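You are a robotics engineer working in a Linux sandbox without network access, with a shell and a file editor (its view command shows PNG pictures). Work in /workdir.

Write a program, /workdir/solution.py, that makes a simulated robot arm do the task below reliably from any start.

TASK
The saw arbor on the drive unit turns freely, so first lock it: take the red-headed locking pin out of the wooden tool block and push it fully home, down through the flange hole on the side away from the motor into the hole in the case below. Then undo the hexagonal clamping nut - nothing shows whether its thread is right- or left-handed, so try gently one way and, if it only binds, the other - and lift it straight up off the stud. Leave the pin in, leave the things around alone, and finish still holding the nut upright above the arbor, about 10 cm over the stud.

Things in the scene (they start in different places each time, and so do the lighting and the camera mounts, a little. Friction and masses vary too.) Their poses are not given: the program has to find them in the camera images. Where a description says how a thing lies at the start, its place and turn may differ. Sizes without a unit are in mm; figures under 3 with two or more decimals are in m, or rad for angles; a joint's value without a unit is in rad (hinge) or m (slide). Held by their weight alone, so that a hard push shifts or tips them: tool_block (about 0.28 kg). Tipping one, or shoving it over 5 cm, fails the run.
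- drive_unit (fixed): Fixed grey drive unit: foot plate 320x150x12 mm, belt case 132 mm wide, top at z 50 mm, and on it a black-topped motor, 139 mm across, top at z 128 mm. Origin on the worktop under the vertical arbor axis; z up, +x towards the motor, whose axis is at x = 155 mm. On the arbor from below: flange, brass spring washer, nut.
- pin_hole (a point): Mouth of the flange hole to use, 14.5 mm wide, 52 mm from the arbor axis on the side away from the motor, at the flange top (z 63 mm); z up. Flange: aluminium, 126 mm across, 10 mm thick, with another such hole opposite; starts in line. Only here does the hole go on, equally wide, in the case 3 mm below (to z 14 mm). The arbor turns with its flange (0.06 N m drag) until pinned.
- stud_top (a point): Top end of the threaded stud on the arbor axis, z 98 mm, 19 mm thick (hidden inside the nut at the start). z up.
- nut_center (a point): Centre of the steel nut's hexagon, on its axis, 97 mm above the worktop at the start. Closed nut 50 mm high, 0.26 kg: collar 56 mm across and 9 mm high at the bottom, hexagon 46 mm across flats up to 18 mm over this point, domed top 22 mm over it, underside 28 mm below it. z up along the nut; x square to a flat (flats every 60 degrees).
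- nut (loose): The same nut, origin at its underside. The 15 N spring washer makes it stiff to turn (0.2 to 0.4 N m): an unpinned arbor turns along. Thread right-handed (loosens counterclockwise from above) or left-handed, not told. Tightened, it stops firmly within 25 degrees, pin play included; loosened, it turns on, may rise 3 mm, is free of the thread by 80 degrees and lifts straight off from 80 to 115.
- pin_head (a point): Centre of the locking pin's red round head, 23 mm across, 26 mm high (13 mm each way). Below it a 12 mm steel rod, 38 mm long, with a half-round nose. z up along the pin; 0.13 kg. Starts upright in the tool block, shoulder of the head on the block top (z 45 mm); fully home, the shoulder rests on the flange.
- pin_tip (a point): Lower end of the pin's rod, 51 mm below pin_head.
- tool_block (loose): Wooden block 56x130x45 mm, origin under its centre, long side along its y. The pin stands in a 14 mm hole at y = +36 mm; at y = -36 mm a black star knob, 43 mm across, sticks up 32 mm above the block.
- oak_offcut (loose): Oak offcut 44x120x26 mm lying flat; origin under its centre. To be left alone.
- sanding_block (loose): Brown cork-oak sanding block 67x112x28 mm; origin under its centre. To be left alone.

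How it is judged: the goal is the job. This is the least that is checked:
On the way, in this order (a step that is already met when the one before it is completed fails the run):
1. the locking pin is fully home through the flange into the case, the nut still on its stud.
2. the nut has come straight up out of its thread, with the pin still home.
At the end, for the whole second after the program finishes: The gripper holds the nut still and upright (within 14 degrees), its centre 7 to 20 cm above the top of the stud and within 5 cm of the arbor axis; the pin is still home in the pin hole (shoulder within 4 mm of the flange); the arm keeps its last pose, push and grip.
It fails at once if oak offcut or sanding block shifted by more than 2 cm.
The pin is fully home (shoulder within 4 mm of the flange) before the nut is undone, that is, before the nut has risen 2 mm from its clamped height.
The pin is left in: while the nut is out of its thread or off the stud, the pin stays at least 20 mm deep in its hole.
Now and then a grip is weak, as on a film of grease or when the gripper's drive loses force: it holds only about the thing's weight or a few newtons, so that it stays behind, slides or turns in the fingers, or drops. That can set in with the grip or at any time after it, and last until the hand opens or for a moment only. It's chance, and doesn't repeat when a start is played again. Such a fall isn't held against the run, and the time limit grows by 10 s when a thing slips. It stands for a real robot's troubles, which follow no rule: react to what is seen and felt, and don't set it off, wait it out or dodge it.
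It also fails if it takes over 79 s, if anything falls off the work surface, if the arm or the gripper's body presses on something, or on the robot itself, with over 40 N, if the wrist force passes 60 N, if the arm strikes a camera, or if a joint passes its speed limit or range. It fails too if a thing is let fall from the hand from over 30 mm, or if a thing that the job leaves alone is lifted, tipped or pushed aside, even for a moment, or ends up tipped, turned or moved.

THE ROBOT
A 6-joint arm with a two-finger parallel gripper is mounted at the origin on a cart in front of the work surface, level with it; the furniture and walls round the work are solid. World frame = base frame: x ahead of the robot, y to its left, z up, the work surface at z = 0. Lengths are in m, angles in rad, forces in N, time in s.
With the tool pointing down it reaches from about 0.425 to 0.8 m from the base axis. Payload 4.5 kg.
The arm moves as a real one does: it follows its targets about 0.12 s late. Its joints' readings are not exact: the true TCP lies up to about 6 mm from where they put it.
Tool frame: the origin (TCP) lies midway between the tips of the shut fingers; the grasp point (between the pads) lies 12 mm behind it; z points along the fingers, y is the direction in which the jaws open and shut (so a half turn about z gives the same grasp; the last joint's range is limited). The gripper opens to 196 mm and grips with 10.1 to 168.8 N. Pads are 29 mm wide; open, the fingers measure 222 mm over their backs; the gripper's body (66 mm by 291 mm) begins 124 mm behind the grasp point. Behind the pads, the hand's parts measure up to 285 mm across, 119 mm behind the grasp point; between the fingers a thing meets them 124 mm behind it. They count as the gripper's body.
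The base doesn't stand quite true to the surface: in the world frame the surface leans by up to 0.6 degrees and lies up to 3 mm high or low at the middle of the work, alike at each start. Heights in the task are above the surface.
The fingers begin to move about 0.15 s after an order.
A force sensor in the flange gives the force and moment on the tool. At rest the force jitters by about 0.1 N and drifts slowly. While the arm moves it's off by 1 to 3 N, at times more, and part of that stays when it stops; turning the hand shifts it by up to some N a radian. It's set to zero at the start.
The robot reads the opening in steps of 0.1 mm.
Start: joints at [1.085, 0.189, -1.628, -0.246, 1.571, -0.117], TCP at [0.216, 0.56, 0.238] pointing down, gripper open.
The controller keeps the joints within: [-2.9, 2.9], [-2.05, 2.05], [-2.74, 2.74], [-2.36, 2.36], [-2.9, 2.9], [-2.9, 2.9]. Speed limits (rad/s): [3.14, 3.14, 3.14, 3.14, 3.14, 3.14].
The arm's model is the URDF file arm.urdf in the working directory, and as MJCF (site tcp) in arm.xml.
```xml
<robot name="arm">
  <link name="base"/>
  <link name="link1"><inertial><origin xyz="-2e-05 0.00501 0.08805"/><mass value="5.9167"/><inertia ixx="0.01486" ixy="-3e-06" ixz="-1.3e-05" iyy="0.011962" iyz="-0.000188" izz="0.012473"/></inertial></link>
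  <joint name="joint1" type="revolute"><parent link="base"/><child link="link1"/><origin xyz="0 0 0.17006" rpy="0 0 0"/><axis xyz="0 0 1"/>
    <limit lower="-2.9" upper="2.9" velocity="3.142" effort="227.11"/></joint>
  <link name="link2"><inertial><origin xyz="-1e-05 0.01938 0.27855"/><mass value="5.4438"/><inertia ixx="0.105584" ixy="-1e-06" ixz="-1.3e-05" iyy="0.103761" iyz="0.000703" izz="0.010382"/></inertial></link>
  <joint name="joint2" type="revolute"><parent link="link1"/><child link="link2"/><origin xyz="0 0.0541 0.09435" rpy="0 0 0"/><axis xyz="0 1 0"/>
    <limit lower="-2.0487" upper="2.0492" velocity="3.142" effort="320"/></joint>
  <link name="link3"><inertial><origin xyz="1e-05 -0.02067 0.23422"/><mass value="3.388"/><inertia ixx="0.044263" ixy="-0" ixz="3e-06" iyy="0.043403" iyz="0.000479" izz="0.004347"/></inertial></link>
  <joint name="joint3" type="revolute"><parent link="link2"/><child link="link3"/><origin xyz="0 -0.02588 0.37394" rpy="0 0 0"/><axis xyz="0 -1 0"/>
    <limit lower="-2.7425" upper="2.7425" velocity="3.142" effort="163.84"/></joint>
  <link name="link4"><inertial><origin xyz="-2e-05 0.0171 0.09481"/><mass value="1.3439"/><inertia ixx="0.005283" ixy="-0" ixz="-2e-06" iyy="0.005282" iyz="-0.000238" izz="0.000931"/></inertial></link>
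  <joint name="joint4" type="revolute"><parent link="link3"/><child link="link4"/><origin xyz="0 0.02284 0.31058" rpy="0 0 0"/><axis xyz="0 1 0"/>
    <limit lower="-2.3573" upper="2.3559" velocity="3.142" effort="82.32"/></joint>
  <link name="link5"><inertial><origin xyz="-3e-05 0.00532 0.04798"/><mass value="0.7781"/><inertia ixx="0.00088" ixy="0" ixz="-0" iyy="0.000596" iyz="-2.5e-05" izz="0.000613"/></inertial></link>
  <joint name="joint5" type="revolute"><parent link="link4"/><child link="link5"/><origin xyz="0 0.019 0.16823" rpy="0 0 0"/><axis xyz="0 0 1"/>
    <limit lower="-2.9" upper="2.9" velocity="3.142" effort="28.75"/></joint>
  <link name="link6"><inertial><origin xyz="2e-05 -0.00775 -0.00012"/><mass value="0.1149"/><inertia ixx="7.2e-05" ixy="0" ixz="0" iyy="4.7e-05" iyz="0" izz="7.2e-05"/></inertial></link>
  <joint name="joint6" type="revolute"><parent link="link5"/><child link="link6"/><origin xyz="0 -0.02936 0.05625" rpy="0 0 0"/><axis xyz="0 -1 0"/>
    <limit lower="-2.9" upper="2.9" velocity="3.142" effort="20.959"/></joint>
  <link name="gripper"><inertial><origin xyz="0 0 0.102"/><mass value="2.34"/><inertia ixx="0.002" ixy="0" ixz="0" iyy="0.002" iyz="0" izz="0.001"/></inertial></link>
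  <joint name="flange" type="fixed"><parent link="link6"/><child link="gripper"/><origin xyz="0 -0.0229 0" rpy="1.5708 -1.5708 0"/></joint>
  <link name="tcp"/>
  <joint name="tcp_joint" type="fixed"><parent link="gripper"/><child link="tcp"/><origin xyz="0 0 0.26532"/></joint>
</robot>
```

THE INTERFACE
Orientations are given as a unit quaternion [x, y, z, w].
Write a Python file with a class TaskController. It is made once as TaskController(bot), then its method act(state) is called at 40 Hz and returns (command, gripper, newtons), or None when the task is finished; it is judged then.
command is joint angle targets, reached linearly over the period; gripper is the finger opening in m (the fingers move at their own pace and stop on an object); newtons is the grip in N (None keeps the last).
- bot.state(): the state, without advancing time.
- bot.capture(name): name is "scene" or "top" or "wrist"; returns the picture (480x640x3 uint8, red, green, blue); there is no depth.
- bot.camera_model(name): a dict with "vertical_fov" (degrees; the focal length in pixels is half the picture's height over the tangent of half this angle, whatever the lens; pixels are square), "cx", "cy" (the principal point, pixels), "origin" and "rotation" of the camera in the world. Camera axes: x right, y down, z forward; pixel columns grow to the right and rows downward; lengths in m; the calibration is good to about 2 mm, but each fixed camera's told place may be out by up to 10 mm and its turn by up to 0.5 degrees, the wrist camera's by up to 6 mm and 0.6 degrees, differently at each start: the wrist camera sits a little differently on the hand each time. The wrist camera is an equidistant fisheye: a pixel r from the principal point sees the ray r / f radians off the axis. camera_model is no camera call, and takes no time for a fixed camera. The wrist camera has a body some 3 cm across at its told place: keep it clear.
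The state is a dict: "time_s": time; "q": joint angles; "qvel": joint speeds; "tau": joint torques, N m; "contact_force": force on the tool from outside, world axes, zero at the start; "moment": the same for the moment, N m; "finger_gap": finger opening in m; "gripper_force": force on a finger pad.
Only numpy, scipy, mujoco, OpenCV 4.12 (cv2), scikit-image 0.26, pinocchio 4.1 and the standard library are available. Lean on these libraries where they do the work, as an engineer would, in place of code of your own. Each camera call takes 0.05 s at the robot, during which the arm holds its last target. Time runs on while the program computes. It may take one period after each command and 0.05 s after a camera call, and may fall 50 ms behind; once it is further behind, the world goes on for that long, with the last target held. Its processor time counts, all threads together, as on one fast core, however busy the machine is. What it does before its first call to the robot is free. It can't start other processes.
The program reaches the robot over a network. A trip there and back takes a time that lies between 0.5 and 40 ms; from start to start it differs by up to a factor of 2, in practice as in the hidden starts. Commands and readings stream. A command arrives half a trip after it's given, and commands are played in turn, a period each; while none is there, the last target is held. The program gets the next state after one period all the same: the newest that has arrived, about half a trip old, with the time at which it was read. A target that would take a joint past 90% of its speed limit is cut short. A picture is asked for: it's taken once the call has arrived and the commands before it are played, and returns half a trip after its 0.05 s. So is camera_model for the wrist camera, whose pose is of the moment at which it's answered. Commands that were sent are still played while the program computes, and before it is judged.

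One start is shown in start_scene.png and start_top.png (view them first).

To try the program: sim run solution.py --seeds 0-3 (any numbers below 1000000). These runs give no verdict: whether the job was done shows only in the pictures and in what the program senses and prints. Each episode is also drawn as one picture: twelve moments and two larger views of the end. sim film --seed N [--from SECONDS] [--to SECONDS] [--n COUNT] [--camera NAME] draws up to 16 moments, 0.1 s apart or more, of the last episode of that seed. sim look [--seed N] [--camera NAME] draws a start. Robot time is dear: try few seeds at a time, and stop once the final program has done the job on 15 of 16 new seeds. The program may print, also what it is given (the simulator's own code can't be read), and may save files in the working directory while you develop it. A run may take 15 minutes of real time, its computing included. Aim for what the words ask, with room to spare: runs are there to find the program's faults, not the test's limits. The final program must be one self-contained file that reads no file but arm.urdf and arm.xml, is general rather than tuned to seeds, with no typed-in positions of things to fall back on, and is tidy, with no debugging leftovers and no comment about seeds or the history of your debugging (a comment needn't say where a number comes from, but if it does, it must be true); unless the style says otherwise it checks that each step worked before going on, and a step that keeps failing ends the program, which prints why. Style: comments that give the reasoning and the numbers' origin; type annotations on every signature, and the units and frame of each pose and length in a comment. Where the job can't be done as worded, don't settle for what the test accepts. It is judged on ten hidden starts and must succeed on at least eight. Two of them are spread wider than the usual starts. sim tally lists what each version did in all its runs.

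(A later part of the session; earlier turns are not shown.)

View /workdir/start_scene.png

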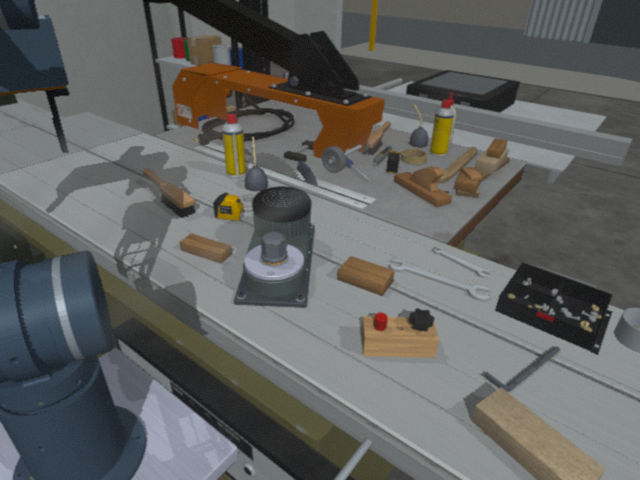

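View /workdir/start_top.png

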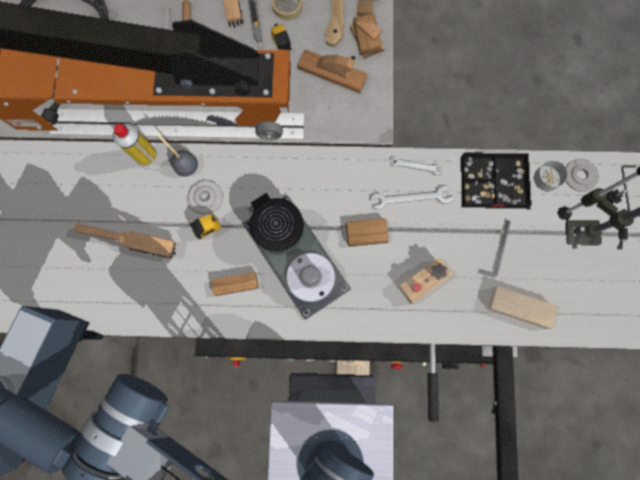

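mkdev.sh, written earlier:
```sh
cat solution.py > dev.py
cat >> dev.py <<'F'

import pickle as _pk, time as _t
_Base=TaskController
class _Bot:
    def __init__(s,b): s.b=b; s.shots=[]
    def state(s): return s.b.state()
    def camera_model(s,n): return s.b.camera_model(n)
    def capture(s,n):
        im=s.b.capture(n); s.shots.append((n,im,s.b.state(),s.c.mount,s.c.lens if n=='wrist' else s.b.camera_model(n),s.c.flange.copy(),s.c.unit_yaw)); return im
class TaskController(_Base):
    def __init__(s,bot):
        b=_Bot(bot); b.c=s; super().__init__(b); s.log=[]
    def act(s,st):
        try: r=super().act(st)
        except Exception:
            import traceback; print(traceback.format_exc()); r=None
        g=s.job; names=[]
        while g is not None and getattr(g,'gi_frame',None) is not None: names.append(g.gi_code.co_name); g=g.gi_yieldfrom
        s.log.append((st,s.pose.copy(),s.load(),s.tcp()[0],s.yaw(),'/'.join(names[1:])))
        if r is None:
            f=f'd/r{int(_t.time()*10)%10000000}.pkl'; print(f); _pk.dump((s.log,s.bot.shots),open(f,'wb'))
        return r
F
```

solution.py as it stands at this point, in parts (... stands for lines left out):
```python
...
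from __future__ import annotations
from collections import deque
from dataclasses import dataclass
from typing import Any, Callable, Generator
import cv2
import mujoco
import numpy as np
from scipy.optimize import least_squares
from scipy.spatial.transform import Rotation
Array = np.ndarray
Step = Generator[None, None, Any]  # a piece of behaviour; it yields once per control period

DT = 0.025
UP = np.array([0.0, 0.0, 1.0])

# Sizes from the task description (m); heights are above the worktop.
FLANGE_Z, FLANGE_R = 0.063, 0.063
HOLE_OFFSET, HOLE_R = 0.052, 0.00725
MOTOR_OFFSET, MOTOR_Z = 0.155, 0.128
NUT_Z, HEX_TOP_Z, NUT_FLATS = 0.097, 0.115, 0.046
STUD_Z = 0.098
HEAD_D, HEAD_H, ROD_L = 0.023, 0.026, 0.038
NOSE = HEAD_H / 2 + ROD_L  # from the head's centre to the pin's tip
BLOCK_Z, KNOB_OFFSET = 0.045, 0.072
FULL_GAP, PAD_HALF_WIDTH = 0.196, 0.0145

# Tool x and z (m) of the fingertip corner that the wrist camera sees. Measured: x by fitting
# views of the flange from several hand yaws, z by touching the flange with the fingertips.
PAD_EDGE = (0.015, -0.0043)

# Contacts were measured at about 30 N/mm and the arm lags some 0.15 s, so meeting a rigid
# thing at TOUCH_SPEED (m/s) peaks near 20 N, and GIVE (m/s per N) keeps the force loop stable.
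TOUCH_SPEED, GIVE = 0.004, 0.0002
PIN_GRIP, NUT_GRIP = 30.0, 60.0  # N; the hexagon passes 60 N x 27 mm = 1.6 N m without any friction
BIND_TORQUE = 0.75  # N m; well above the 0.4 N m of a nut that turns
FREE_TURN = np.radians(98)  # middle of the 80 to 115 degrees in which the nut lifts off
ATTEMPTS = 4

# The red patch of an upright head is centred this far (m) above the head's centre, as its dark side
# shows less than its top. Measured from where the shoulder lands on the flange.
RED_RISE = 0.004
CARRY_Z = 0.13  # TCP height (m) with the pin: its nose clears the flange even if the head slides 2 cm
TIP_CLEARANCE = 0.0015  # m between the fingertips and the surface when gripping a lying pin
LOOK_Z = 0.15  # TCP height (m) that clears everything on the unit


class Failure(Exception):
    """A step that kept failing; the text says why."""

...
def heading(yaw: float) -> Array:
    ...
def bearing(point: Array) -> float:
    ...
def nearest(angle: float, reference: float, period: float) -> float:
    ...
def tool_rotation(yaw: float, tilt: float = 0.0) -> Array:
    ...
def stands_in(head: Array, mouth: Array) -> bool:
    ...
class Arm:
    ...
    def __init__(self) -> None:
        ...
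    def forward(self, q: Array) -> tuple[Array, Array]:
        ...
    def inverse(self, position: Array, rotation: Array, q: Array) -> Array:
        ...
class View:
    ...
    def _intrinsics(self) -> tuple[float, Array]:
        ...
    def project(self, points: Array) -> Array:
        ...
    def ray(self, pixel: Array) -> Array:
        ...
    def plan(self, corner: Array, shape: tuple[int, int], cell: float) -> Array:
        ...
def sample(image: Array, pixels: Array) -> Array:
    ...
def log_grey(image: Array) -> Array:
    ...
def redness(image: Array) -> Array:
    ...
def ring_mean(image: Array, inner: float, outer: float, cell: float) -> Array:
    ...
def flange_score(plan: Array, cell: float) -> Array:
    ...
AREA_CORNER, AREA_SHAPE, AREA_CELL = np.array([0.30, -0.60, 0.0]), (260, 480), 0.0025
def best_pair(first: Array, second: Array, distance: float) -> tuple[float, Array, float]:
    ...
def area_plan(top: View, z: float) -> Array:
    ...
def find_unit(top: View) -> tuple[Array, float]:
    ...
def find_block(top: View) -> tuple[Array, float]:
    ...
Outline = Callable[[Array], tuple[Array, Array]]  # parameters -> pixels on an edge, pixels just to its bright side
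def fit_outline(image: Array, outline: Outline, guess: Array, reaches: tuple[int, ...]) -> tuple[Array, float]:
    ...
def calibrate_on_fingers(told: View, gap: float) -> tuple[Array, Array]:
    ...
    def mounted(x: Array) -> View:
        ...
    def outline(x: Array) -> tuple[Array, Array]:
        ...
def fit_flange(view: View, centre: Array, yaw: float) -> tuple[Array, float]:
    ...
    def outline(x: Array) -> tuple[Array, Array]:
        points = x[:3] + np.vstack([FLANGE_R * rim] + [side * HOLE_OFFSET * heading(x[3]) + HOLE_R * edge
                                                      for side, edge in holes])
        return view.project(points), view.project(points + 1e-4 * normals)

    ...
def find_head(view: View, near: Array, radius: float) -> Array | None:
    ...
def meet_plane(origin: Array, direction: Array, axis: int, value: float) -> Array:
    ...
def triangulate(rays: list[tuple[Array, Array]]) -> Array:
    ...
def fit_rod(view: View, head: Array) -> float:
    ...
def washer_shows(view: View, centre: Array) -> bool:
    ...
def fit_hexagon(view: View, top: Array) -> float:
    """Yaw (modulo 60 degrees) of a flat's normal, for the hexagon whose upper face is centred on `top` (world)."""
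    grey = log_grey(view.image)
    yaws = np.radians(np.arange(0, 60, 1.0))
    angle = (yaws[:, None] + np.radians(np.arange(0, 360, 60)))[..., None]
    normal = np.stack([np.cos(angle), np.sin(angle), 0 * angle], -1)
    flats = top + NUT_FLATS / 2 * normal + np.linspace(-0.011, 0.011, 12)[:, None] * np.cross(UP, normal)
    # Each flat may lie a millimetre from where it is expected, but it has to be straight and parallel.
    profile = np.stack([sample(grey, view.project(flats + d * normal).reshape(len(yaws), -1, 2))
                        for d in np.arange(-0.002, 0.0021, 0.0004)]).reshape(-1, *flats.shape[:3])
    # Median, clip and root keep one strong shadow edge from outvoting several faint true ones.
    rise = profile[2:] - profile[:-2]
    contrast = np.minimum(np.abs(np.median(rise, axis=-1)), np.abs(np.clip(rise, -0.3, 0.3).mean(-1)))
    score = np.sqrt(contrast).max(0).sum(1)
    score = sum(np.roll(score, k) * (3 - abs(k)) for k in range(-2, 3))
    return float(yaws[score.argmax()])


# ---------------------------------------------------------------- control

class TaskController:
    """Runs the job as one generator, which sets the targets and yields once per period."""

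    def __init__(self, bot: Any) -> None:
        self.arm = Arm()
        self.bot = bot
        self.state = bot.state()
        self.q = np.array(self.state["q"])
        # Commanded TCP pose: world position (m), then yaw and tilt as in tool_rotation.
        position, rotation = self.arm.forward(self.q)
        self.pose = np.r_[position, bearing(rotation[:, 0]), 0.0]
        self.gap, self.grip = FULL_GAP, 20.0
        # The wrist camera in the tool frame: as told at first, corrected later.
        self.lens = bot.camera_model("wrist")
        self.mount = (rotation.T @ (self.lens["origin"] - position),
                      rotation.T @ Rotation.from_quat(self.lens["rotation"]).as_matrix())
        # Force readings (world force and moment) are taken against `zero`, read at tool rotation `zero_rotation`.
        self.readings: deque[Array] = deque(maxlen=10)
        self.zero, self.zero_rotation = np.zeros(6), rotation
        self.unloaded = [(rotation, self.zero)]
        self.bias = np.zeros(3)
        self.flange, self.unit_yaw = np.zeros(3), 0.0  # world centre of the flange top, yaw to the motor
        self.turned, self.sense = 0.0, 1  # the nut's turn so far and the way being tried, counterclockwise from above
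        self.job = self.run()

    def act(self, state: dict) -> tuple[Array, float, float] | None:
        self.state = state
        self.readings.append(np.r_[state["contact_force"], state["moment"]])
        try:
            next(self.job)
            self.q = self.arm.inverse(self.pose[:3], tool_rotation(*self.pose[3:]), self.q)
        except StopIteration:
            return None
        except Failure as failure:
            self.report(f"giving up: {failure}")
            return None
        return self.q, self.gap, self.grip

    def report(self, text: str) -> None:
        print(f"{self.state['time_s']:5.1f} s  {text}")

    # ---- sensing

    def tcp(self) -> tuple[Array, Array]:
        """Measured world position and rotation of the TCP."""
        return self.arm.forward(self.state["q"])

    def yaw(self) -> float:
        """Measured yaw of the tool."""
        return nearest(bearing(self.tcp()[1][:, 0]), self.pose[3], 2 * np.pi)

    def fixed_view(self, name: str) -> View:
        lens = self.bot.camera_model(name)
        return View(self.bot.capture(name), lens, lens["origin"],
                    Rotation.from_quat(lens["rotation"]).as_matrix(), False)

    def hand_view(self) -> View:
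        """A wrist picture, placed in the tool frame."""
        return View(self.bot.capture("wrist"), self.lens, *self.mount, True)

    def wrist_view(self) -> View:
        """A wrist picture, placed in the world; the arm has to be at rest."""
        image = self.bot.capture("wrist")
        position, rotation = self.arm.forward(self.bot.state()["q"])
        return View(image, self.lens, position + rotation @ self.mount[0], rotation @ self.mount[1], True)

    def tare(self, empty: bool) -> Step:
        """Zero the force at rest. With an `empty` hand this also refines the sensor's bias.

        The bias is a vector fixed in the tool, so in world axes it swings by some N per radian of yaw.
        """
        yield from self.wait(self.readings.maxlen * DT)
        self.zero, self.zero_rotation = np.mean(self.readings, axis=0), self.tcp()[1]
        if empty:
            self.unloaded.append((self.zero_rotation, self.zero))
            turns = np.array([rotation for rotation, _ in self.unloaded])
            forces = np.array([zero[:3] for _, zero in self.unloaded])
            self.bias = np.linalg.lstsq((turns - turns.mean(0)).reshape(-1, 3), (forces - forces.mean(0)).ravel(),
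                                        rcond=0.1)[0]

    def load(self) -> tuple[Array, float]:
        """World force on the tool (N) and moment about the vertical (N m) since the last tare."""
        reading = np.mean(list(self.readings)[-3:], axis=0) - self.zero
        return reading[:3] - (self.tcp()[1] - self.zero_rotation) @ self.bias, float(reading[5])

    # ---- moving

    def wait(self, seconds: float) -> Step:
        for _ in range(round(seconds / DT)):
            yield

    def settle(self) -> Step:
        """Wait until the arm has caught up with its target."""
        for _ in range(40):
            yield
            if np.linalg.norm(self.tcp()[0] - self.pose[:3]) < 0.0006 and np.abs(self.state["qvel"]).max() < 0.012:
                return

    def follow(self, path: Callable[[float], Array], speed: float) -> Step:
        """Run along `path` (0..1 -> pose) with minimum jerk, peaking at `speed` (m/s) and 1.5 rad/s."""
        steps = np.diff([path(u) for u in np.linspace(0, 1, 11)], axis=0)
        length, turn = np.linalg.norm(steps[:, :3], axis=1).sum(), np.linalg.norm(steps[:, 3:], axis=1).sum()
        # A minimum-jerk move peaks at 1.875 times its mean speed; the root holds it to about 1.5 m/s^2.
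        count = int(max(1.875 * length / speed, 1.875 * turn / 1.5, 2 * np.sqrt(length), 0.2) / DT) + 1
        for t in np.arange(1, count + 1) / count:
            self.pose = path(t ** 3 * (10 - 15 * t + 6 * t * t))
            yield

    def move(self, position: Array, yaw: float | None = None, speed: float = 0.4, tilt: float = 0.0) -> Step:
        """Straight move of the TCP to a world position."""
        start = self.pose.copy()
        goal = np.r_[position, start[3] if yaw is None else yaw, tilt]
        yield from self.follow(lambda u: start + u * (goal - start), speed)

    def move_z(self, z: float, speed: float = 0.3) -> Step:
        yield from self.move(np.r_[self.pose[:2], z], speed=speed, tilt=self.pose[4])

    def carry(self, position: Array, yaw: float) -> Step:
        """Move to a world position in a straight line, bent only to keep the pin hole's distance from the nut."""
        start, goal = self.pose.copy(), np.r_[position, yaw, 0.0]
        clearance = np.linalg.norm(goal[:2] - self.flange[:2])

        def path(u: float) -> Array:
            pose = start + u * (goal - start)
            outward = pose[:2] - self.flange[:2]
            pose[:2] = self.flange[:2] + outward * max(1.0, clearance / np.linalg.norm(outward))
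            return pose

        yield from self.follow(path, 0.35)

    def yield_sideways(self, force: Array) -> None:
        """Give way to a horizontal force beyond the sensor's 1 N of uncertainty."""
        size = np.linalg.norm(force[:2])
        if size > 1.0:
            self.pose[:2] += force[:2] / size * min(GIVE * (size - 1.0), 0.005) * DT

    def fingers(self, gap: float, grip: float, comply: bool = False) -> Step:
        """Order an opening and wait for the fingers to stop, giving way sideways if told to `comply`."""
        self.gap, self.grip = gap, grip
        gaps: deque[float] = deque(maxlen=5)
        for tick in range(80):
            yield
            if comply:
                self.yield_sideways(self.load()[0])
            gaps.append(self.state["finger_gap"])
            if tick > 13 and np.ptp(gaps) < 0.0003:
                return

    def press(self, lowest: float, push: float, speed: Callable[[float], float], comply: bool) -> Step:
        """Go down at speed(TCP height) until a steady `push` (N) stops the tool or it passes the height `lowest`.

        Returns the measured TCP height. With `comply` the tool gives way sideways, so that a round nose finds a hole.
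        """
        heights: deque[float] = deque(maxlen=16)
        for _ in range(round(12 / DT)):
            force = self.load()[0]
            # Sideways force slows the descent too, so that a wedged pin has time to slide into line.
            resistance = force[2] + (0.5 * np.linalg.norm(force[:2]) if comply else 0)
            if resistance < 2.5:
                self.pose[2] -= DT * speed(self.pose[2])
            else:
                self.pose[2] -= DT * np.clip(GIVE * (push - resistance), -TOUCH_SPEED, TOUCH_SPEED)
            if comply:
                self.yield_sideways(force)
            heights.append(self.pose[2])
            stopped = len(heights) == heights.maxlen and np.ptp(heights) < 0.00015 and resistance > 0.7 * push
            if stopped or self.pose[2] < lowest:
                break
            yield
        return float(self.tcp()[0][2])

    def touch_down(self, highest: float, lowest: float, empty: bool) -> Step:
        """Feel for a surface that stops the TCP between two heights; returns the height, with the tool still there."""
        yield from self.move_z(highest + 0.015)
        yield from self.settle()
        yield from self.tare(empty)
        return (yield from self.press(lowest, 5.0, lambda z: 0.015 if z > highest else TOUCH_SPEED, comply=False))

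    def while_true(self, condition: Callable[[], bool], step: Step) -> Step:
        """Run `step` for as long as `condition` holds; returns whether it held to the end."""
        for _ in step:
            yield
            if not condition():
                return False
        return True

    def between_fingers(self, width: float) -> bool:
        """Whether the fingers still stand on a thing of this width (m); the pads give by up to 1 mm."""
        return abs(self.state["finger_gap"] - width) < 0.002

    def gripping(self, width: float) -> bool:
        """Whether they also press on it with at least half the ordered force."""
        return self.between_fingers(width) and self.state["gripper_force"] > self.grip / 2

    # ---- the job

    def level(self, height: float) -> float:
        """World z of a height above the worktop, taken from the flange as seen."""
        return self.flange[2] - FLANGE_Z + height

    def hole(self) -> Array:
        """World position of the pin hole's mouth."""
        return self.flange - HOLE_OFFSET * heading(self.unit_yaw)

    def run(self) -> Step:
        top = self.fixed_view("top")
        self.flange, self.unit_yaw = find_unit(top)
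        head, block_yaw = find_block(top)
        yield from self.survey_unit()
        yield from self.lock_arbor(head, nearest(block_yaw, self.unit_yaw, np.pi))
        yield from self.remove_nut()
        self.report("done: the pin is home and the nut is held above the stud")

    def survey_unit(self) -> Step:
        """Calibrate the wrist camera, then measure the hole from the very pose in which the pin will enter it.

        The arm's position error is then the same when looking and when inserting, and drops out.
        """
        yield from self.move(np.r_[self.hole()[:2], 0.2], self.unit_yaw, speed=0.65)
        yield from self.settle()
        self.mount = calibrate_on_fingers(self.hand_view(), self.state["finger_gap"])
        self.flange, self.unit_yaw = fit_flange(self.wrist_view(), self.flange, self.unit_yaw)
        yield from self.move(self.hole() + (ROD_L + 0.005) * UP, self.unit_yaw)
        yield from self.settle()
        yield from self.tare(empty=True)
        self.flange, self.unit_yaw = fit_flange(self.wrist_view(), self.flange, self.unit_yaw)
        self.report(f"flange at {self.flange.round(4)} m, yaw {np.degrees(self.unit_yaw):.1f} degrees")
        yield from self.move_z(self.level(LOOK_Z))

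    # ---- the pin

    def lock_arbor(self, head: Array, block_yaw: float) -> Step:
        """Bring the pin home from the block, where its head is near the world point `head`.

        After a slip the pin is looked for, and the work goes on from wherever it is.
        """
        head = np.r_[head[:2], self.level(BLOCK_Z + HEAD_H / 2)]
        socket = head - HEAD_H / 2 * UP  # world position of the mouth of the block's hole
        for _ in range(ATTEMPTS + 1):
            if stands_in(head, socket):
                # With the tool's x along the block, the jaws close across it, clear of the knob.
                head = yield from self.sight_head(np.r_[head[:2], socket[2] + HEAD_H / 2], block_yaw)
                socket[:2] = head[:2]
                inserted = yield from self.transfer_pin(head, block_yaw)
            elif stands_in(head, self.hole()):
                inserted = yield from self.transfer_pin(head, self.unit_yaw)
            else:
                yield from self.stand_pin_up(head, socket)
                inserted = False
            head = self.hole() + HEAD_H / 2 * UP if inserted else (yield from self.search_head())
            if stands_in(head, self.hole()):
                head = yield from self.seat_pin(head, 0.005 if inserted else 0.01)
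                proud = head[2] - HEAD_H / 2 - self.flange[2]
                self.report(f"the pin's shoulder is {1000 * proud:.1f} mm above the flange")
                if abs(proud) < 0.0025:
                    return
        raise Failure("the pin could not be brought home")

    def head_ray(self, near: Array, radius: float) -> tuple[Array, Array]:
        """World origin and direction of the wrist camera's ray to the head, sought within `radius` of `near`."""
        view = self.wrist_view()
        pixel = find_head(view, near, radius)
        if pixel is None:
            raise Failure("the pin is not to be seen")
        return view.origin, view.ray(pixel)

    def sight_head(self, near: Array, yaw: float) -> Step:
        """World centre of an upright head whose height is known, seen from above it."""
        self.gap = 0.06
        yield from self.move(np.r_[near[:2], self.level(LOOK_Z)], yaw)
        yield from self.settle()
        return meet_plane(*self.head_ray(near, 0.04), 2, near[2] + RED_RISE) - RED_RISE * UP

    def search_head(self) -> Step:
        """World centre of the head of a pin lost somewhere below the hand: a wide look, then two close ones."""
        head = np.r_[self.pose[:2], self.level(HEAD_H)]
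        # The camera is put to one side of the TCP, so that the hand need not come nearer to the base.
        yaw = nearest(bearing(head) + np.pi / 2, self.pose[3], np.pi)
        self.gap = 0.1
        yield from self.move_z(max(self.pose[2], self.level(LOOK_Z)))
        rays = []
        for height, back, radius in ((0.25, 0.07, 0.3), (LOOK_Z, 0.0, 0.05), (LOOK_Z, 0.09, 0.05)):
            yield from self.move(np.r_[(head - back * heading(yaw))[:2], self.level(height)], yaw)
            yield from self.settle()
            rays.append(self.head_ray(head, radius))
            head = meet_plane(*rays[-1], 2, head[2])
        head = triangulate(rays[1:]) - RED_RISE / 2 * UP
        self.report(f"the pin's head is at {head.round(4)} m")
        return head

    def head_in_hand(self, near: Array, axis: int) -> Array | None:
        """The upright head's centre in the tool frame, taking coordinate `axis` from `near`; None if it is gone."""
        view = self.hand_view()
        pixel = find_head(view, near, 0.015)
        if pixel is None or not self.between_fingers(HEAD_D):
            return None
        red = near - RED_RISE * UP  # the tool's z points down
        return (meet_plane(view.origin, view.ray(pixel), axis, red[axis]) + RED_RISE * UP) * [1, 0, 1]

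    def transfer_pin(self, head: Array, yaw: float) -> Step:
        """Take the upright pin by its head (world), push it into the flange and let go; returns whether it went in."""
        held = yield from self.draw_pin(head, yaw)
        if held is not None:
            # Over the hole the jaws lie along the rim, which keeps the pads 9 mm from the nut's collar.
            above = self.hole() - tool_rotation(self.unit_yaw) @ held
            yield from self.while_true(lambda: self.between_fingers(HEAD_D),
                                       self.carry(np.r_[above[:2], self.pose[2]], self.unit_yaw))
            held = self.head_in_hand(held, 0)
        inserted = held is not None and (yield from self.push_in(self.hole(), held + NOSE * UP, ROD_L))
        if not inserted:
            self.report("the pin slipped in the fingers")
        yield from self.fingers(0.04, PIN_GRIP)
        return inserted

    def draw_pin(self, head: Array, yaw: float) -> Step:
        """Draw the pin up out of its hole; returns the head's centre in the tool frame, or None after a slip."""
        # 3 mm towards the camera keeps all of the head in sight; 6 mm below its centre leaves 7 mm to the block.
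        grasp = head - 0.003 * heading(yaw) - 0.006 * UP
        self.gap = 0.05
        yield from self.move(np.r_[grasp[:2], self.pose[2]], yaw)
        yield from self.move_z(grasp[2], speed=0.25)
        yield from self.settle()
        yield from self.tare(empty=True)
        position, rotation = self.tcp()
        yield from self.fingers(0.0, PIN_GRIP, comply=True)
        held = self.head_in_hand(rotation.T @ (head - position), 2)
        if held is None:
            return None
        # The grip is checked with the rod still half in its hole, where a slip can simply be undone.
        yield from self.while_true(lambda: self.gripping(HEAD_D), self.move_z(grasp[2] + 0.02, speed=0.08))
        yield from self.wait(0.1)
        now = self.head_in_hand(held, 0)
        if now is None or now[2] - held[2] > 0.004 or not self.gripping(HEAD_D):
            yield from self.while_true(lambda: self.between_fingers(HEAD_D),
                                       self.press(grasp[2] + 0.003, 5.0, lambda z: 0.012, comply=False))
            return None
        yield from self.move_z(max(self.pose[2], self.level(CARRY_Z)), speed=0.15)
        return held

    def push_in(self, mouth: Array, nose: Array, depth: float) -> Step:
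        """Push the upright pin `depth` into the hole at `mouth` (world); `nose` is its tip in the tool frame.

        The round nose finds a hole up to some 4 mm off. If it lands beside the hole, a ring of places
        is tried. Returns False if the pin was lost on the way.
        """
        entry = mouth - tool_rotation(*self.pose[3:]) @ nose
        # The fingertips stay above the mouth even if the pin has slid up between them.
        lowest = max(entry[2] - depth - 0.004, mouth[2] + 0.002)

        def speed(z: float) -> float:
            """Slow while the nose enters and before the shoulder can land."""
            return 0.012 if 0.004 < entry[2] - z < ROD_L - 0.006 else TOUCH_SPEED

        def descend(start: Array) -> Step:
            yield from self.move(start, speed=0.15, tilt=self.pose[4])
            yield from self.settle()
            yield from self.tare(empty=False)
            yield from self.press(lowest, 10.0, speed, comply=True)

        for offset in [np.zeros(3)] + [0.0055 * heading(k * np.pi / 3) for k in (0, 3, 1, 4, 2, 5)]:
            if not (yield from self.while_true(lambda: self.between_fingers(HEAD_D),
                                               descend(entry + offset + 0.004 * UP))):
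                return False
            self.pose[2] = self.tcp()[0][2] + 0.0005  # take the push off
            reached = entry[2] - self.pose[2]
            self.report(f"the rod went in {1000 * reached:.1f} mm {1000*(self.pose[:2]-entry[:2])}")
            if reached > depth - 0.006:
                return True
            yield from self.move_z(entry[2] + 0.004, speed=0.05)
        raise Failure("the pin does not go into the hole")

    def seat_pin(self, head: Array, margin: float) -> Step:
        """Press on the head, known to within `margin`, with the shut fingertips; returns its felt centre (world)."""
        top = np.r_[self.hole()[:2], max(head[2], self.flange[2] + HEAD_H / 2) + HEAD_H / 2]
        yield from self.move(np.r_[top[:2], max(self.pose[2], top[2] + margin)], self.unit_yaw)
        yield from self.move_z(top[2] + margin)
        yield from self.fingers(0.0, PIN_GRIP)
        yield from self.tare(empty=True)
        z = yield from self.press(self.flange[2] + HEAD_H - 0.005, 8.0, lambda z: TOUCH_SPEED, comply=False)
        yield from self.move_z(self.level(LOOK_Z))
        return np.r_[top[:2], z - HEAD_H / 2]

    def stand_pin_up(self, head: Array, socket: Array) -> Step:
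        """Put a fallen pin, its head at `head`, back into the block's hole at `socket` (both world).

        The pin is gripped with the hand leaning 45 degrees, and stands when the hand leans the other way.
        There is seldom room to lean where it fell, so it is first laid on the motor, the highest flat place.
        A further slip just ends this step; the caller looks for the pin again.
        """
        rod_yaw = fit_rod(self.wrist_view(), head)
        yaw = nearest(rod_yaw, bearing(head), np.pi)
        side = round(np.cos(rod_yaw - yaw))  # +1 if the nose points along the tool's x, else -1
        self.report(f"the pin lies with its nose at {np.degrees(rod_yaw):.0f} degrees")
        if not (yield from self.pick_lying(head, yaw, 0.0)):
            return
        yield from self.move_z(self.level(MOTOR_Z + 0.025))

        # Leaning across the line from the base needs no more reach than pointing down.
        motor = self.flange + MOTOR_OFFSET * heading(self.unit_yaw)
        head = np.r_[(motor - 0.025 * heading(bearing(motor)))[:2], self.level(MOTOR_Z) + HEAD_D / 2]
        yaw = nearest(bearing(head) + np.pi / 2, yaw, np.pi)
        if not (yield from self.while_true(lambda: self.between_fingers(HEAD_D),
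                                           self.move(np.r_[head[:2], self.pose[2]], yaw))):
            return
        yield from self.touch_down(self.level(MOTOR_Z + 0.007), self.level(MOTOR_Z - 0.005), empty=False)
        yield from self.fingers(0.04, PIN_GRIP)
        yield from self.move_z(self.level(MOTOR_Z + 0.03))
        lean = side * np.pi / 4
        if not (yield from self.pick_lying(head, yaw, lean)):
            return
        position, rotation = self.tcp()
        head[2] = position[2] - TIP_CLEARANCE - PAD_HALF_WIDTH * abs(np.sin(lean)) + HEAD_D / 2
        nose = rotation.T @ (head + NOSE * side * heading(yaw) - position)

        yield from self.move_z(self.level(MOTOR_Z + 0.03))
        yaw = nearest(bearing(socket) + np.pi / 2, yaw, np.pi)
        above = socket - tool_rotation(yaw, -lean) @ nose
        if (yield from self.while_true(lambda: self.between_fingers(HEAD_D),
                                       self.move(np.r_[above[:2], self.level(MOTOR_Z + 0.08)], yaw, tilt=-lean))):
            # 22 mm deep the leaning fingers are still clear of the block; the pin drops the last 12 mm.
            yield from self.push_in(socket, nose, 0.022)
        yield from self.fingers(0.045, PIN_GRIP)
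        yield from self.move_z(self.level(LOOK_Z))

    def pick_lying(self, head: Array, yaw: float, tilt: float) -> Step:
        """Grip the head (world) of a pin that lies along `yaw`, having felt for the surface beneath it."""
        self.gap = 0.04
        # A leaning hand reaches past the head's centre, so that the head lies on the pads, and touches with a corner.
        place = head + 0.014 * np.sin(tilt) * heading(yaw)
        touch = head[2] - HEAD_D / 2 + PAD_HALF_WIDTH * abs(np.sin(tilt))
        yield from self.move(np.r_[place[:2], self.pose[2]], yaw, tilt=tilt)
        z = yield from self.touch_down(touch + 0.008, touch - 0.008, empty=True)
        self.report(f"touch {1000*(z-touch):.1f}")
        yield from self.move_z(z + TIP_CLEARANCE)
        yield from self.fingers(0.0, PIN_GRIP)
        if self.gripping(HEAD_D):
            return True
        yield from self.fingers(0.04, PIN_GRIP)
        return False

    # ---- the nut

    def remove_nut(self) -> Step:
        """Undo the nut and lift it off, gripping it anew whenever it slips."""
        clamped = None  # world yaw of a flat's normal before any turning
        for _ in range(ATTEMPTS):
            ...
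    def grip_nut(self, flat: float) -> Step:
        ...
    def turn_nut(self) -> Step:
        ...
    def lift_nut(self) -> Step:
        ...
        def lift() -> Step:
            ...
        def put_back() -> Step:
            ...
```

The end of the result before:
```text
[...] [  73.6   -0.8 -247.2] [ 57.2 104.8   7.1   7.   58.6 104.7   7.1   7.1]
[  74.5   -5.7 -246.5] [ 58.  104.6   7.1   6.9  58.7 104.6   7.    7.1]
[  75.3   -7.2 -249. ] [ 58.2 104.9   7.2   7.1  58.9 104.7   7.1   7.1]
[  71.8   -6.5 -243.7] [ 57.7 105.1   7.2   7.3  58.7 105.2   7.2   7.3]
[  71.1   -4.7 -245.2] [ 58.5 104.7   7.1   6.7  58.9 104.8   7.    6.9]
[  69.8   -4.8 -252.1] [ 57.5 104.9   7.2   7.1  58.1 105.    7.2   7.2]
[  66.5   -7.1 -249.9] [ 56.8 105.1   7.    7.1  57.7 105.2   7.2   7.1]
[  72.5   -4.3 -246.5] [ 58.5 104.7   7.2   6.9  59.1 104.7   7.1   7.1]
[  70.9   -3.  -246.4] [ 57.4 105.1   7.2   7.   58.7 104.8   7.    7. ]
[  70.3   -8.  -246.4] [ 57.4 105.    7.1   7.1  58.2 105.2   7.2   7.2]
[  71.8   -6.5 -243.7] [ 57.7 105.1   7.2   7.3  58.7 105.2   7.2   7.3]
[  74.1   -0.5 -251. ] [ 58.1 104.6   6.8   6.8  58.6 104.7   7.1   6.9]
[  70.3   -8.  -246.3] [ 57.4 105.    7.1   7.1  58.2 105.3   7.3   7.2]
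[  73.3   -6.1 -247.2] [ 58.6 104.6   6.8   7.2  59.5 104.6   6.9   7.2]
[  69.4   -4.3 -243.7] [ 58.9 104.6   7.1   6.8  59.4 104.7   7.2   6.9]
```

```bash
cd /workdir; cat > edlib.py <<'E'
s=open('solution.py').read()
def rep(a,b):
    global s
    assert s.count(a)==1,(s.count(a),a); s=s.replace(a,b)
def cut(a,b,new):
    global s
    i=s.index(a); j=s.index(b,i) if b else len(s); s=s[:i]+new+s[j:]
def save(): open('solution.py','w').write(s)
E
cat > ed.py <<'E'
from edlib import *
rep("FLANGE_Z, FLANGE_R = 0.063, 0.063","FLANGE_Z = 0.063")
cut("# Tool x and z (m) of the fingertip","# Contacts were",'''# What the wrist camera sees (m), as measured:
RIM_R = 0.0625  # radius of the flange's bright top, scaled by the 104 mm between its holes
PAD_EDGE = (0.0153, -0.002)  # tool x and z of the fingertip's corner: x from views at several yaws, z by touch
RED_RISE = 0.002  # an upright head's red patch is centred this far above the head's own centre

''')
rep("FLANGE_R * rim","RIM_R * rim")
cut("# The red patch of an upright","CARRY_Z","")
rep("TIP_CLEARANCE = 0.0015  # m between the fingertips and the surface when gripping a lying pin","TIP_CLEARANCE = 0.002  # m between the fingertips and the surface when gripping a lying pin")
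cut("    def press(","    def while_true",'''    def press(self, lowest: float, push: float, speed: Callable[[float], float], comply: bool) -> Step:
        """Go down at speed(TCP height) until a steady `push` (N) stops the tool or it passes the height `lowest`.

        Returns the measured TCP height. With `comply` the tool gives way sideways, so that a round nose finds a hole.
        """
        places: deque[Array] = deque(maxlen=16 if comply else 6)
        for _ in range(round(15 / DT)):
            force = self.load()[0]
            # Sideways force slows the descent too, so that a wedged pin has time to slide into line.
            resistance = force[2] + (0.5 * np.linalg.norm(force[:2]) if comply else 0)
            if resistance < 2.5:  # within the sensor's error while moving
                self.pose[2] -= DT * speed(self.pose[2])
            else:  # between one and two times `push` the target rests, or it would hunt on a stiff contact
                self.pose[2] -= DT * GIVE * (np.clip(resistance, push, 2 * push) - resistance)
            if comply:
                self.yield_sideways(force)
            places.append(self.pose[:3].copy())
            still = len(places) == places.maxlen and np.ptp(places, axis=0).max() < 0.00015
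            if (still and resistance > 0.7 * push) or self.pose[2] < lowest:
                break
            yield
        return float(self.tcp()[0][2])

''')
rep("    def run(self)",'''    def handy_yaw(self, yaw: float, place: Array) -> float:
        """`yaw` or its half turn: the nearer to the present yaw, if the last joint allows it at `place` (world)."""
        near = nearest(yaw, self.pose[3], np.pi)
        return near if abs(near - bearing(place)) < 2.3 else nearest(yaw, bearing(place), np.pi)

    def run(self)''')
rep("self.lock_arbor(head, nearest(block_yaw, self.unit_yaw, np.pi))","self.lock_arbor(head, knob_yaw)")
rep("head, block_yaw = find_block(top)","head, knob_yaw = find_block(top)")
cut("        yield from self.move(np.r_[self.hole()[:2], 0.2]","    # ---- the nut",'''        for aside in (0.0, 0.025, -0.025):  # another try has other shadows, and another background for the fingers
            shift = aside * heading(self.unit_yaw + np.pi / 2)
            try:
                yield from self.move(np.r_[self.hole()[:2], 0.2] + shift, self.unit_yaw, speed=0.65)
                yield from self.settle()
                self.mount = calibrate_on_fingers(self.hand_view(), self.state["finger_gap"])
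                self.flange, self.unit_yaw = fit_flange(self.wrist_view(), self.flange, self.unit_yaw)
                yield from self.move(self.hole() + (ROD_L + 0.005) * UP + shift, self.unit_yaw)
                yield from self.settle()
                yield from self.tare(empty=True)
                self.flange, self.unit_yaw = fit_flange(self.wrist_view(), self.flange, self.unit_yaw)
            except Failure as failure:
                self.report(str(failure))
                continue
            self.report(f"flange at {self.flange.round(4)} m, yaw {np.degrees(self.unit_yaw):.1f} degrees")
            yield from self.move_z(self.level(LOOK_Z))
            return
        raise Failure("the drive unit could not be measured")

    # ---- the pin

    def lock_arbor(self, head: Array, knob_yaw: float) -> Step:
        """Bring the pin home from the block, where its head is near the world point `head`.

        After a slip the pin is looked for, and the work goes on from wherever it is.
        """
        socket = np.r_[head[:2], self.level(BLOCK_Z)]  # world position of the mouth of the block's hole
        head = socket + HEAD_H / 2 * UP
        for _ in range(ATTEMPTS + 1):
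            if stands_in(head, socket):
                # With the tool's x along the block, the jaws close across it, clear of the knob.
                yaw = self.handy_yaw(knob_yaw, socket)
                head = yield from self.sight_head(np.r_[head[:2], socket[2] + HEAD_H / 2], yaw)
                if head is not None:
                    socket[:2] = head[:2]
                    head = yield from self.transfer_pin(head, yaw)
            elif stands_in(head, self.hole()):
                head = yield from self.transfer_pin(head, self.unit_yaw)
            else:
                head = yield from self.stand_pin_up(head, socket, knob_yaw)
            if head is None:
                self.report("the pin has slipped or is not where it should be; looking for it")
                head = yield from self.search_head()
            if stands_in(head, self.hole()):
                head = yield from self.seat_pin(head)
                proud = head[2] - HEAD_H / 2 - self.flange[2]
                self.report(f"the pin's shoulder is {1000 * proud:.1f} mm above the flange")
                if abs(proud) < 0.0025:
                    return
        raise Failure("the pin could not be brought home")

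    def look_for_head(self, near: Array, radius: float, yaw: float, height: float, back: float) -> Step:
        """Look for the head within `radius` of `near` (world), the TCP at `height` and `back` behind it.

        Returns the world origin and direction of the ray to it, or None.
        """
        yield from self.move(np.r_[(near - back * heading(yaw))[:2], self.level(height)], yaw)
        yield from self.settle()
        view = self.wrist_view()
        pixel = find_head(view, near, radius)
        return None if pixel is None else (view.origin, view.ray(pixel))

    def sight_head(self, near: Array, yaw: float) -> Step:
        """World centre of an upright head whose height is known, or None if it is not there."""
        self.gap = 0.06
        ray = yield from self.look_for_head(near, 0.035, yaw, LOOK_Z, 0.0)
        return None if ray is None else meet_plane(*ray, 2, near[2] + RED_RISE) - RED_RISE * UP

    def search_head(self) -> Step:
        """World centre of the head of a pin lost somewhere below the hand: a wide look, then two close ones."""
        self.gap = 0.1
        yield from self.move_z(max(self.pose[2], self.level(LOOK_Z)))
        lost = np.r_[self.pose[:2], self.level(HEAD_H)]
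        # Backing off across the line from the base keeps the hand within its reach.
        yaw = self.handy_yaw(bearing(lost) + np.pi / 2, lost)
        for wide_back in (0.09, 0.25, -0.05):
            head, rays = lost, []
            for radius, height, back in ((0.35, 0.3, wide_back), (0.05, LOOK_Z, 0.08), (0.05, LOOK_Z, 0.0)):
                ray = yield from self.look_for_head(head, radius, yaw, height, back)
                if ray is None:
                    break
                rays.append(ray)
                head = meet_plane(*ray, 2, head[2])
            else:
                head = triangulate(rays[1:]) - 0.004 * UP  # it reads about 4 mm high when checked by touch
                if -0.01 < head[2] - self.level(0) < MOTOR_Z:  # else it is some other red thing
                    self.report(f"the pin's head is at {head.round(4)} m")
                    return head
        raise Failure("the pin is nowhere to be seen")

    def holds_pin(self) -> bool:
        return self.between_fingers(HEAD_D)

    def head_in_hand(self, near: Array, axis: int) -> Array:
        """The upright head's centre in the tool frame; one ray cannot give coordinate `axis`, so `near` does."""
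        view = self.hand_view()
        pixel = find_head(view, near, 0.015)
        if pixel is not None:
            red = near - RED_RISE * UP  # the tool's z points down
            near = meet_plane(view.origin, view.ray(pixel), axis, red[axis]) + RED_RISE * UP
        return near * [1, 0, 1]  # the jaws centre it in y

    def transfer_pin(self, head: Array, yaw: float) -> Step:
        """Take the upright pin by its `head` (world), push it into the flange and let go.

        Returns where the head then is (world), or None after a slip.
        """
        held = yield from self.draw_pin(head, yaw)
        head = None
        if held is not None:
            # Over the hole the jaws lie along the rim, which keeps the pads 9 mm from the nut's collar.
            above = self.hole() - tool_rotation(self.unit_yaw) @ held
            if (yield from self.while_true(self.holds_pin, self.carry(np.r_[above[:2], self.pose[2]], self.unit_yaw))):
                depth = yield from self.push_in(self.hole(), self.head_in_hand(held, 0) + NOSE * UP, ROD_L)
                head = None if depth is None else self.hole() + (NOSE - depth) * UP
        yield from self.fingers(0.04, PIN_GRIP)
        return head

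    def draw_pin(self, head: Array, yaw: float) -> Step:
        """Draw the pin up out of its hole; returns the head's centre in the tool frame, or None after a slip."""
        # 3 mm towards the camera keeps all of the head in sight; 6 mm below its centre leaves 7 mm to the block.
        grasp = head - 0.003 * heading(yaw) - 0.006 * UP
        self.gap = 0.05
        yield from self.move(np.r_[grasp[:2], self.pose[2]], yaw)
        yield from self.move_z(grasp[2], speed=0.25)
        yield from self.settle()
        yield from self.tare(empty=True)
        position, rotation = self.tcp()
        yield from self.fingers(0.0, PIN_GRIP, comply=True)
        held = self.head_in_hand(rotation.T @ (head - position), 2)
        # The grip is checked with the rod still half in its hole, where a slip can simply be undone.
        yield from self.while_true(lambda: self.gripping(HEAD_D), self.move_z(grasp[2] + 0.02, speed=0.08))
        yield from self.wait(0.1)
        if self.head_in_hand(held, 0)[2] - held[2] > 0.005 or not self.gripping(HEAD_D):
            yield from self.while_true(self.holds_pin, self.press(grasp[2] + 0.003, 5.0, lambda z: 0.012, comply=False))
            return None
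        yield from self.move_z(max(self.pose[2], self.level(CARRY_Z)), speed=0.15)
        return held

    def push_in(self, mouth: Array, nose: Array, depth: float) -> Step:
        """Push the upright pin up to `depth` into the hole at `mouth` (world); `nose` is its tip in the tool frame.

        The round nose finds a hole that is a few mm off; if it lands beside the hole, a ring of places
        is tried. Returns the depth reached, or None if the pin was lost on the way.
        """
        entry = mouth - tool_rotation(*self.pose[3:]) @ nose
        # The fingertips stay above the mouth even if the pin slides up between them.
        lowest = max(entry[2] - depth - 0.004, mouth[2] + 0.002)

        def speed(z: float) -> float:
            """Slow while the nose enters and before the shoulder can land."""
            return 0.014 if 0.004 < entry[2] - z < ROD_L - 0.005 else TOUCH_SPEED

        def descend(start: Array) -> Step:
            yield from self.move(start, speed=0.15, tilt=self.pose[4])
            yield from self.settle()
            yield from self.tare(empty=False)
            yield from self.press(lowest, 10.0, speed, comply=True)

        for offset in [np.zeros(3)] + [0.0055 * heading(k * np.pi / 3) for k in (0, 3, 1, 4, 2, 5)]:
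            if not (yield from self.while_true(self.holds_pin, descend(entry + offset + 0.003 * UP))):
                return None
            reached = entry[2] - self.tcp()[0][2]
            self.report(f"the rod went {1000 * reached:.1f} mm into the hole")
            if reached > 0.009:  # all of the 6 mm nose is in, whatever the error in height
                self.pose[2] = entry[2] - reached + 0.0005  # take the push off
                return reached
            yield from self.move_z(entry[2] + 0.003, speed=0.05)
        raise Failure("the pin does not go into the hole")

    def seat_pin(self, head: Array) -> Step:
        """Press on the pin's head (world) with the shut fingertips; returns the head's centre as felt."""
        top = np.r_[self.hole()[:2], max(head[2], self.flange[2] + HEAD_H / 2) + HEAD_H / 2]
        yield from self.move(np.r_[top[:2], max(self.pose[2], top[2] + 0.006)], self.unit_yaw)
        yield from self.move_z(top[2] + 0.006)
        yield from self.fingers(0.0, PIN_GRIP)
        if self.holds_pin():  # the head stands higher than thought
            yield from self.fingers(0.04, PIN_GRIP)
            z = top[2] + 0.012
        else:
            yield from self.tare(empty=True)
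            z = yield from self.press(self.flange[2] + HEAD_H - 0.005, 8.0, lambda z: TOUCH_SPEED, comply=False)
        yield from self.move_z(self.level(LOOK_Z))
        return np.r_[top[:2], z - HEAD_H / 2]

    def stand_pin_up(self, head: Array, socket: Array, knob_yaw: float) -> Step:
        """Put a fallen pin, its head at `head`, back into the block's hole at `socket` (both world).

        The pin is gripped with the hand leaning 45 degrees, and stands when the hand leans the other way.
        There is seldom room to lean where it fell, so it is first laid on the block.
        Returns where the head then is (world), or None after a further slip.
        """
        rod_yaw = fit_rod(self.wrist_view(), head)
        yaw = self.handy_yaw(rod_yaw, head)
        side = round(np.cos(rod_yaw - yaw))  # +1 if the nose points along the tool's x, else -1
        self.report(f"the pin lies with its nose towards {np.degrees(rod_yaw):.0f} degrees")
        # Leaning across the line from the base needs no more reach than pointing down. The nose avoids the knob.
        nose_yaw = nearest(bearing(socket) + np.pi / 2, knob_yaw + np.pi, np.pi)
        lean_yaw = nearest(nose_yaw if side > 0 else nose_yaw + np.pi, bearing(socket), 2 * np.pi)
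        depth = None
        if (yield from self.pick_lying(head, yaw)) and (yield from self.lay_on_block(socket, lean_yaw)):
            lean = side * np.pi / 4
            head = socket + HEAD_D / 2 * UP
            # The TCP goes 10 mm past the head's centre, so that the head lies on the pads; a corner hangs lowest.
            grasp = socket + 0.01 * heading(nose_yaw) + (PAD_HALF_WIDTH * np.sin(np.pi / 4) + TIP_CLEARANCE) * UP
            yield from self.move(grasp + 0.006 * UP, tilt=lean)
            yield from self.move_z(grasp[2])
            yield from self.fingers(0.0, PIN_GRIP)
            nose = tool_rotation(lean_yaw, lean).T @ (head + NOSE * heading(nose_yaw) - grasp)
            above = socket + 0.015 * UP - tool_rotation(lean_yaw, -lean) @ nose
            if ((yield from self.while_true(self.holds_pin, self.move_z(above[2])))
                    and (yield from self.while_true(self.holds_pin, self.move(above, tilt=-lean)))):
                # 22 mm deep the leaning fingers are still clear of the block; the pin drops the last 14 mm or so.
                depth = yield from self.push_in(socket, nose, 0.022)
        yield from self.fingers(0.045, PIN_GRIP)
        yield from self.move_z(self.level(LOOK_Z))
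        return None if depth is None else socket + HEAD_H / 2 * UP

    def pick_lying(self, head: Array, yaw: float) -> Step:
        """Grip the head (world) of a pin that lies along `yaw`, having felt for the surface; returns if it holds."""
        self.gap = 0.04
        floor = head[2] - HEAD_D / 2
        yield from self.move(np.r_[head[:2], self.pose[2]], yaw)
        yield from self.move_z(floor + 0.02)
        yield from self.settle()
        yield from self.tare(empty=True)
        z = yield from self.press(floor - 0.008, 5.0, lambda z: 0.014 if z > floor + 0.005 else TOUCH_SPEED, False)
        self.report(f"touch {1000*(z-floor):.1f}")
        yield from self.move_z(z + TIP_CLEARANCE)
        yield from self.fingers(0.0, PIN_GRIP)
        return self.gripping(HEAD_D)

    def lay_on_block(self, socket: Array, yaw: float) -> Step:
        """Lay the level pin on the block, its head across the hole at `socket` (world); returns if it got there."""
        def steps() -> Step:
            yield from self.move_z(self.level(CARRY_Z))
            yield from self.move(np.r_[socket[:2], self.pose[2]], yaw)
            yield from self.move_z(socket[2] + TIP_CLEARANCE + 0.002, speed=0.2)
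            yield from self.settle()

        if not (yield from self.while_true(self.holds_pin, steps())):
            return False
        yield from self.fingers(0.034, PIN_GRIP)
        return True

''')
rep("def press(","def press(")
save()
E
python3 ed.py; grep -n touch_down solution.py; sh mkdev.sh; cat dev.py inj_pin.py > f1.py; sim run f1.py --seeds 12-14
```

```text
seed 12: ran (68.66 s, 0.14 s of it while the program computed)
  peaks (forces smoothed over 0.04 s; joint_speed as a share of its limit): {'wrist_N': 20.42, 'joint_speed': 0.67}
  printed:
      3.2 s  flange at [0.5645 0.1237 0.0594] m, yaw 13.7 degrees
    drop 27
     10.5 s  the pin has slipped or is not where it should be; looking for it
     14.4 s  the pin's head is at [ 0.5012 -0.0183  0.0101] m
     14.4 s  the pin lies with its nose towards 260 degrees
     19.3 s  touch -2.4
     32.8 s  the rod went 1.0 mm into the hole
     37.0 s  the rod went 24.1 mm into the hole
     51.2 s  the rod went 37.3 mm into the hole
     55.5 s  the pin's shoulder is -0.1 mm above the flange
     56.2 s  flat 0.3 turned 0.0
     60.4 s  the nut binds after 17 degrees
     67.3 s  done: the pin is home and the nut is held above the stud
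    d/r2192956.pkl
seed 13: ran (66.36 s, 0.2 s of it while the program computed)
  peaks (forces smoothed over 0.04 s; joint_speed as a share of its limit): {'wrist_N': 6.17, 'joint_speed': 0.53}
  printed:
      3.3 s  flange at [0.5843 0.1485 0.0595] m, yaw 16.8 degrees
    drop 16
     10.1 s  the pin has slipped or is not where it should be; looking for it
     14.0 s  the pin's head is at [ 0.5751 -0.1298  0.0347] m
     14.0 s  the pin lies with its nose towards 194 degrees
     20.5 s  touch 0.2
     22.3 s  the pin has slipped or is not where it should be; looking for it
     26.3 s  the pin's head is at [ 0.5759 -0.1273  0.0379] m
     26.3 s  the pin lies with its nose towards 160 degrees
     33.1 s  touch -3.1
     35.0 s  the pin has slipped or is not where it should be; looking for it
     39.3 s  the pin's head is at [ 0.5755 -0.1282  0.0355] m
     39.3 s  the pin lies with its nose towards 200 degrees
     46.1 s  touch -0.6
     48.0 s  the pin has slipped or is not where it should be; looking for it
     51.8 s  the pin's head is at [ 0.5763 -0.1256  0.0381] m
     51.8 s  the pin lies with its nose towards 156 degrees
     58.8 s  touch -3.3
     60.6 s  the pin has slipped or is not where it should be; looking for it
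     64.9 s  the pin's head is at [ 0.5757 -0.1266  0.0361] m
     64.9 s  giving up: the pin could not be brought home
    d/r2192957.pkl
seed 14: ran (73.73 s, 0.16 s of it while the program computed)
  peaks (forces smoothed over 0.04 s; joint_speed as a share of its limit): {'wrist_N': 47.39, 'joint_speed': 0.65}
  printed:
      3.4 s  flange at [0.5537 0.0508 0.0595] m, yaw 13.8 degrees
    drop 15
     10.1 s  the pin has slipped or is not where it should be; looking for it
     13.6 s  the pin's head is at [ 0.5167 -0.0945  0.0079] m
     13.6 s  the pin lies with its nose towards 268 degrees
     16.3 s  touch 24.7
     18.5 s  the pin has slipped or is not where it should be; looking for it
     21.9 s  the pin's head is at [ 0.5091 -0.0927  0.0087] m
     21.9 s  the pin lies with its nose towards 256 degrees
     26.5 s  touch -1.3
     41.5 s  the rod went 24.1 mm into the hole
     55.6 s  the rod went 35.5 mm into the hole
     60.5 s  the pin's shoulder is -0.5 mm above the flange
     61.2 s  flat -1.8 turned 0.0
     65.5 s  the nut binds after 18 degrees
     72.4 s  done: the pin is home and the nut is held above the stud
    d/r2193027.pkl
seed 12 drawn, picture: /workdir/pics/film_25_12.png
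seed 13 drawn, picture: /workdir/pics/film_25_13.png
seed 14 drawn, picture: /workdir/pics/film_25_14.png
3 run
```

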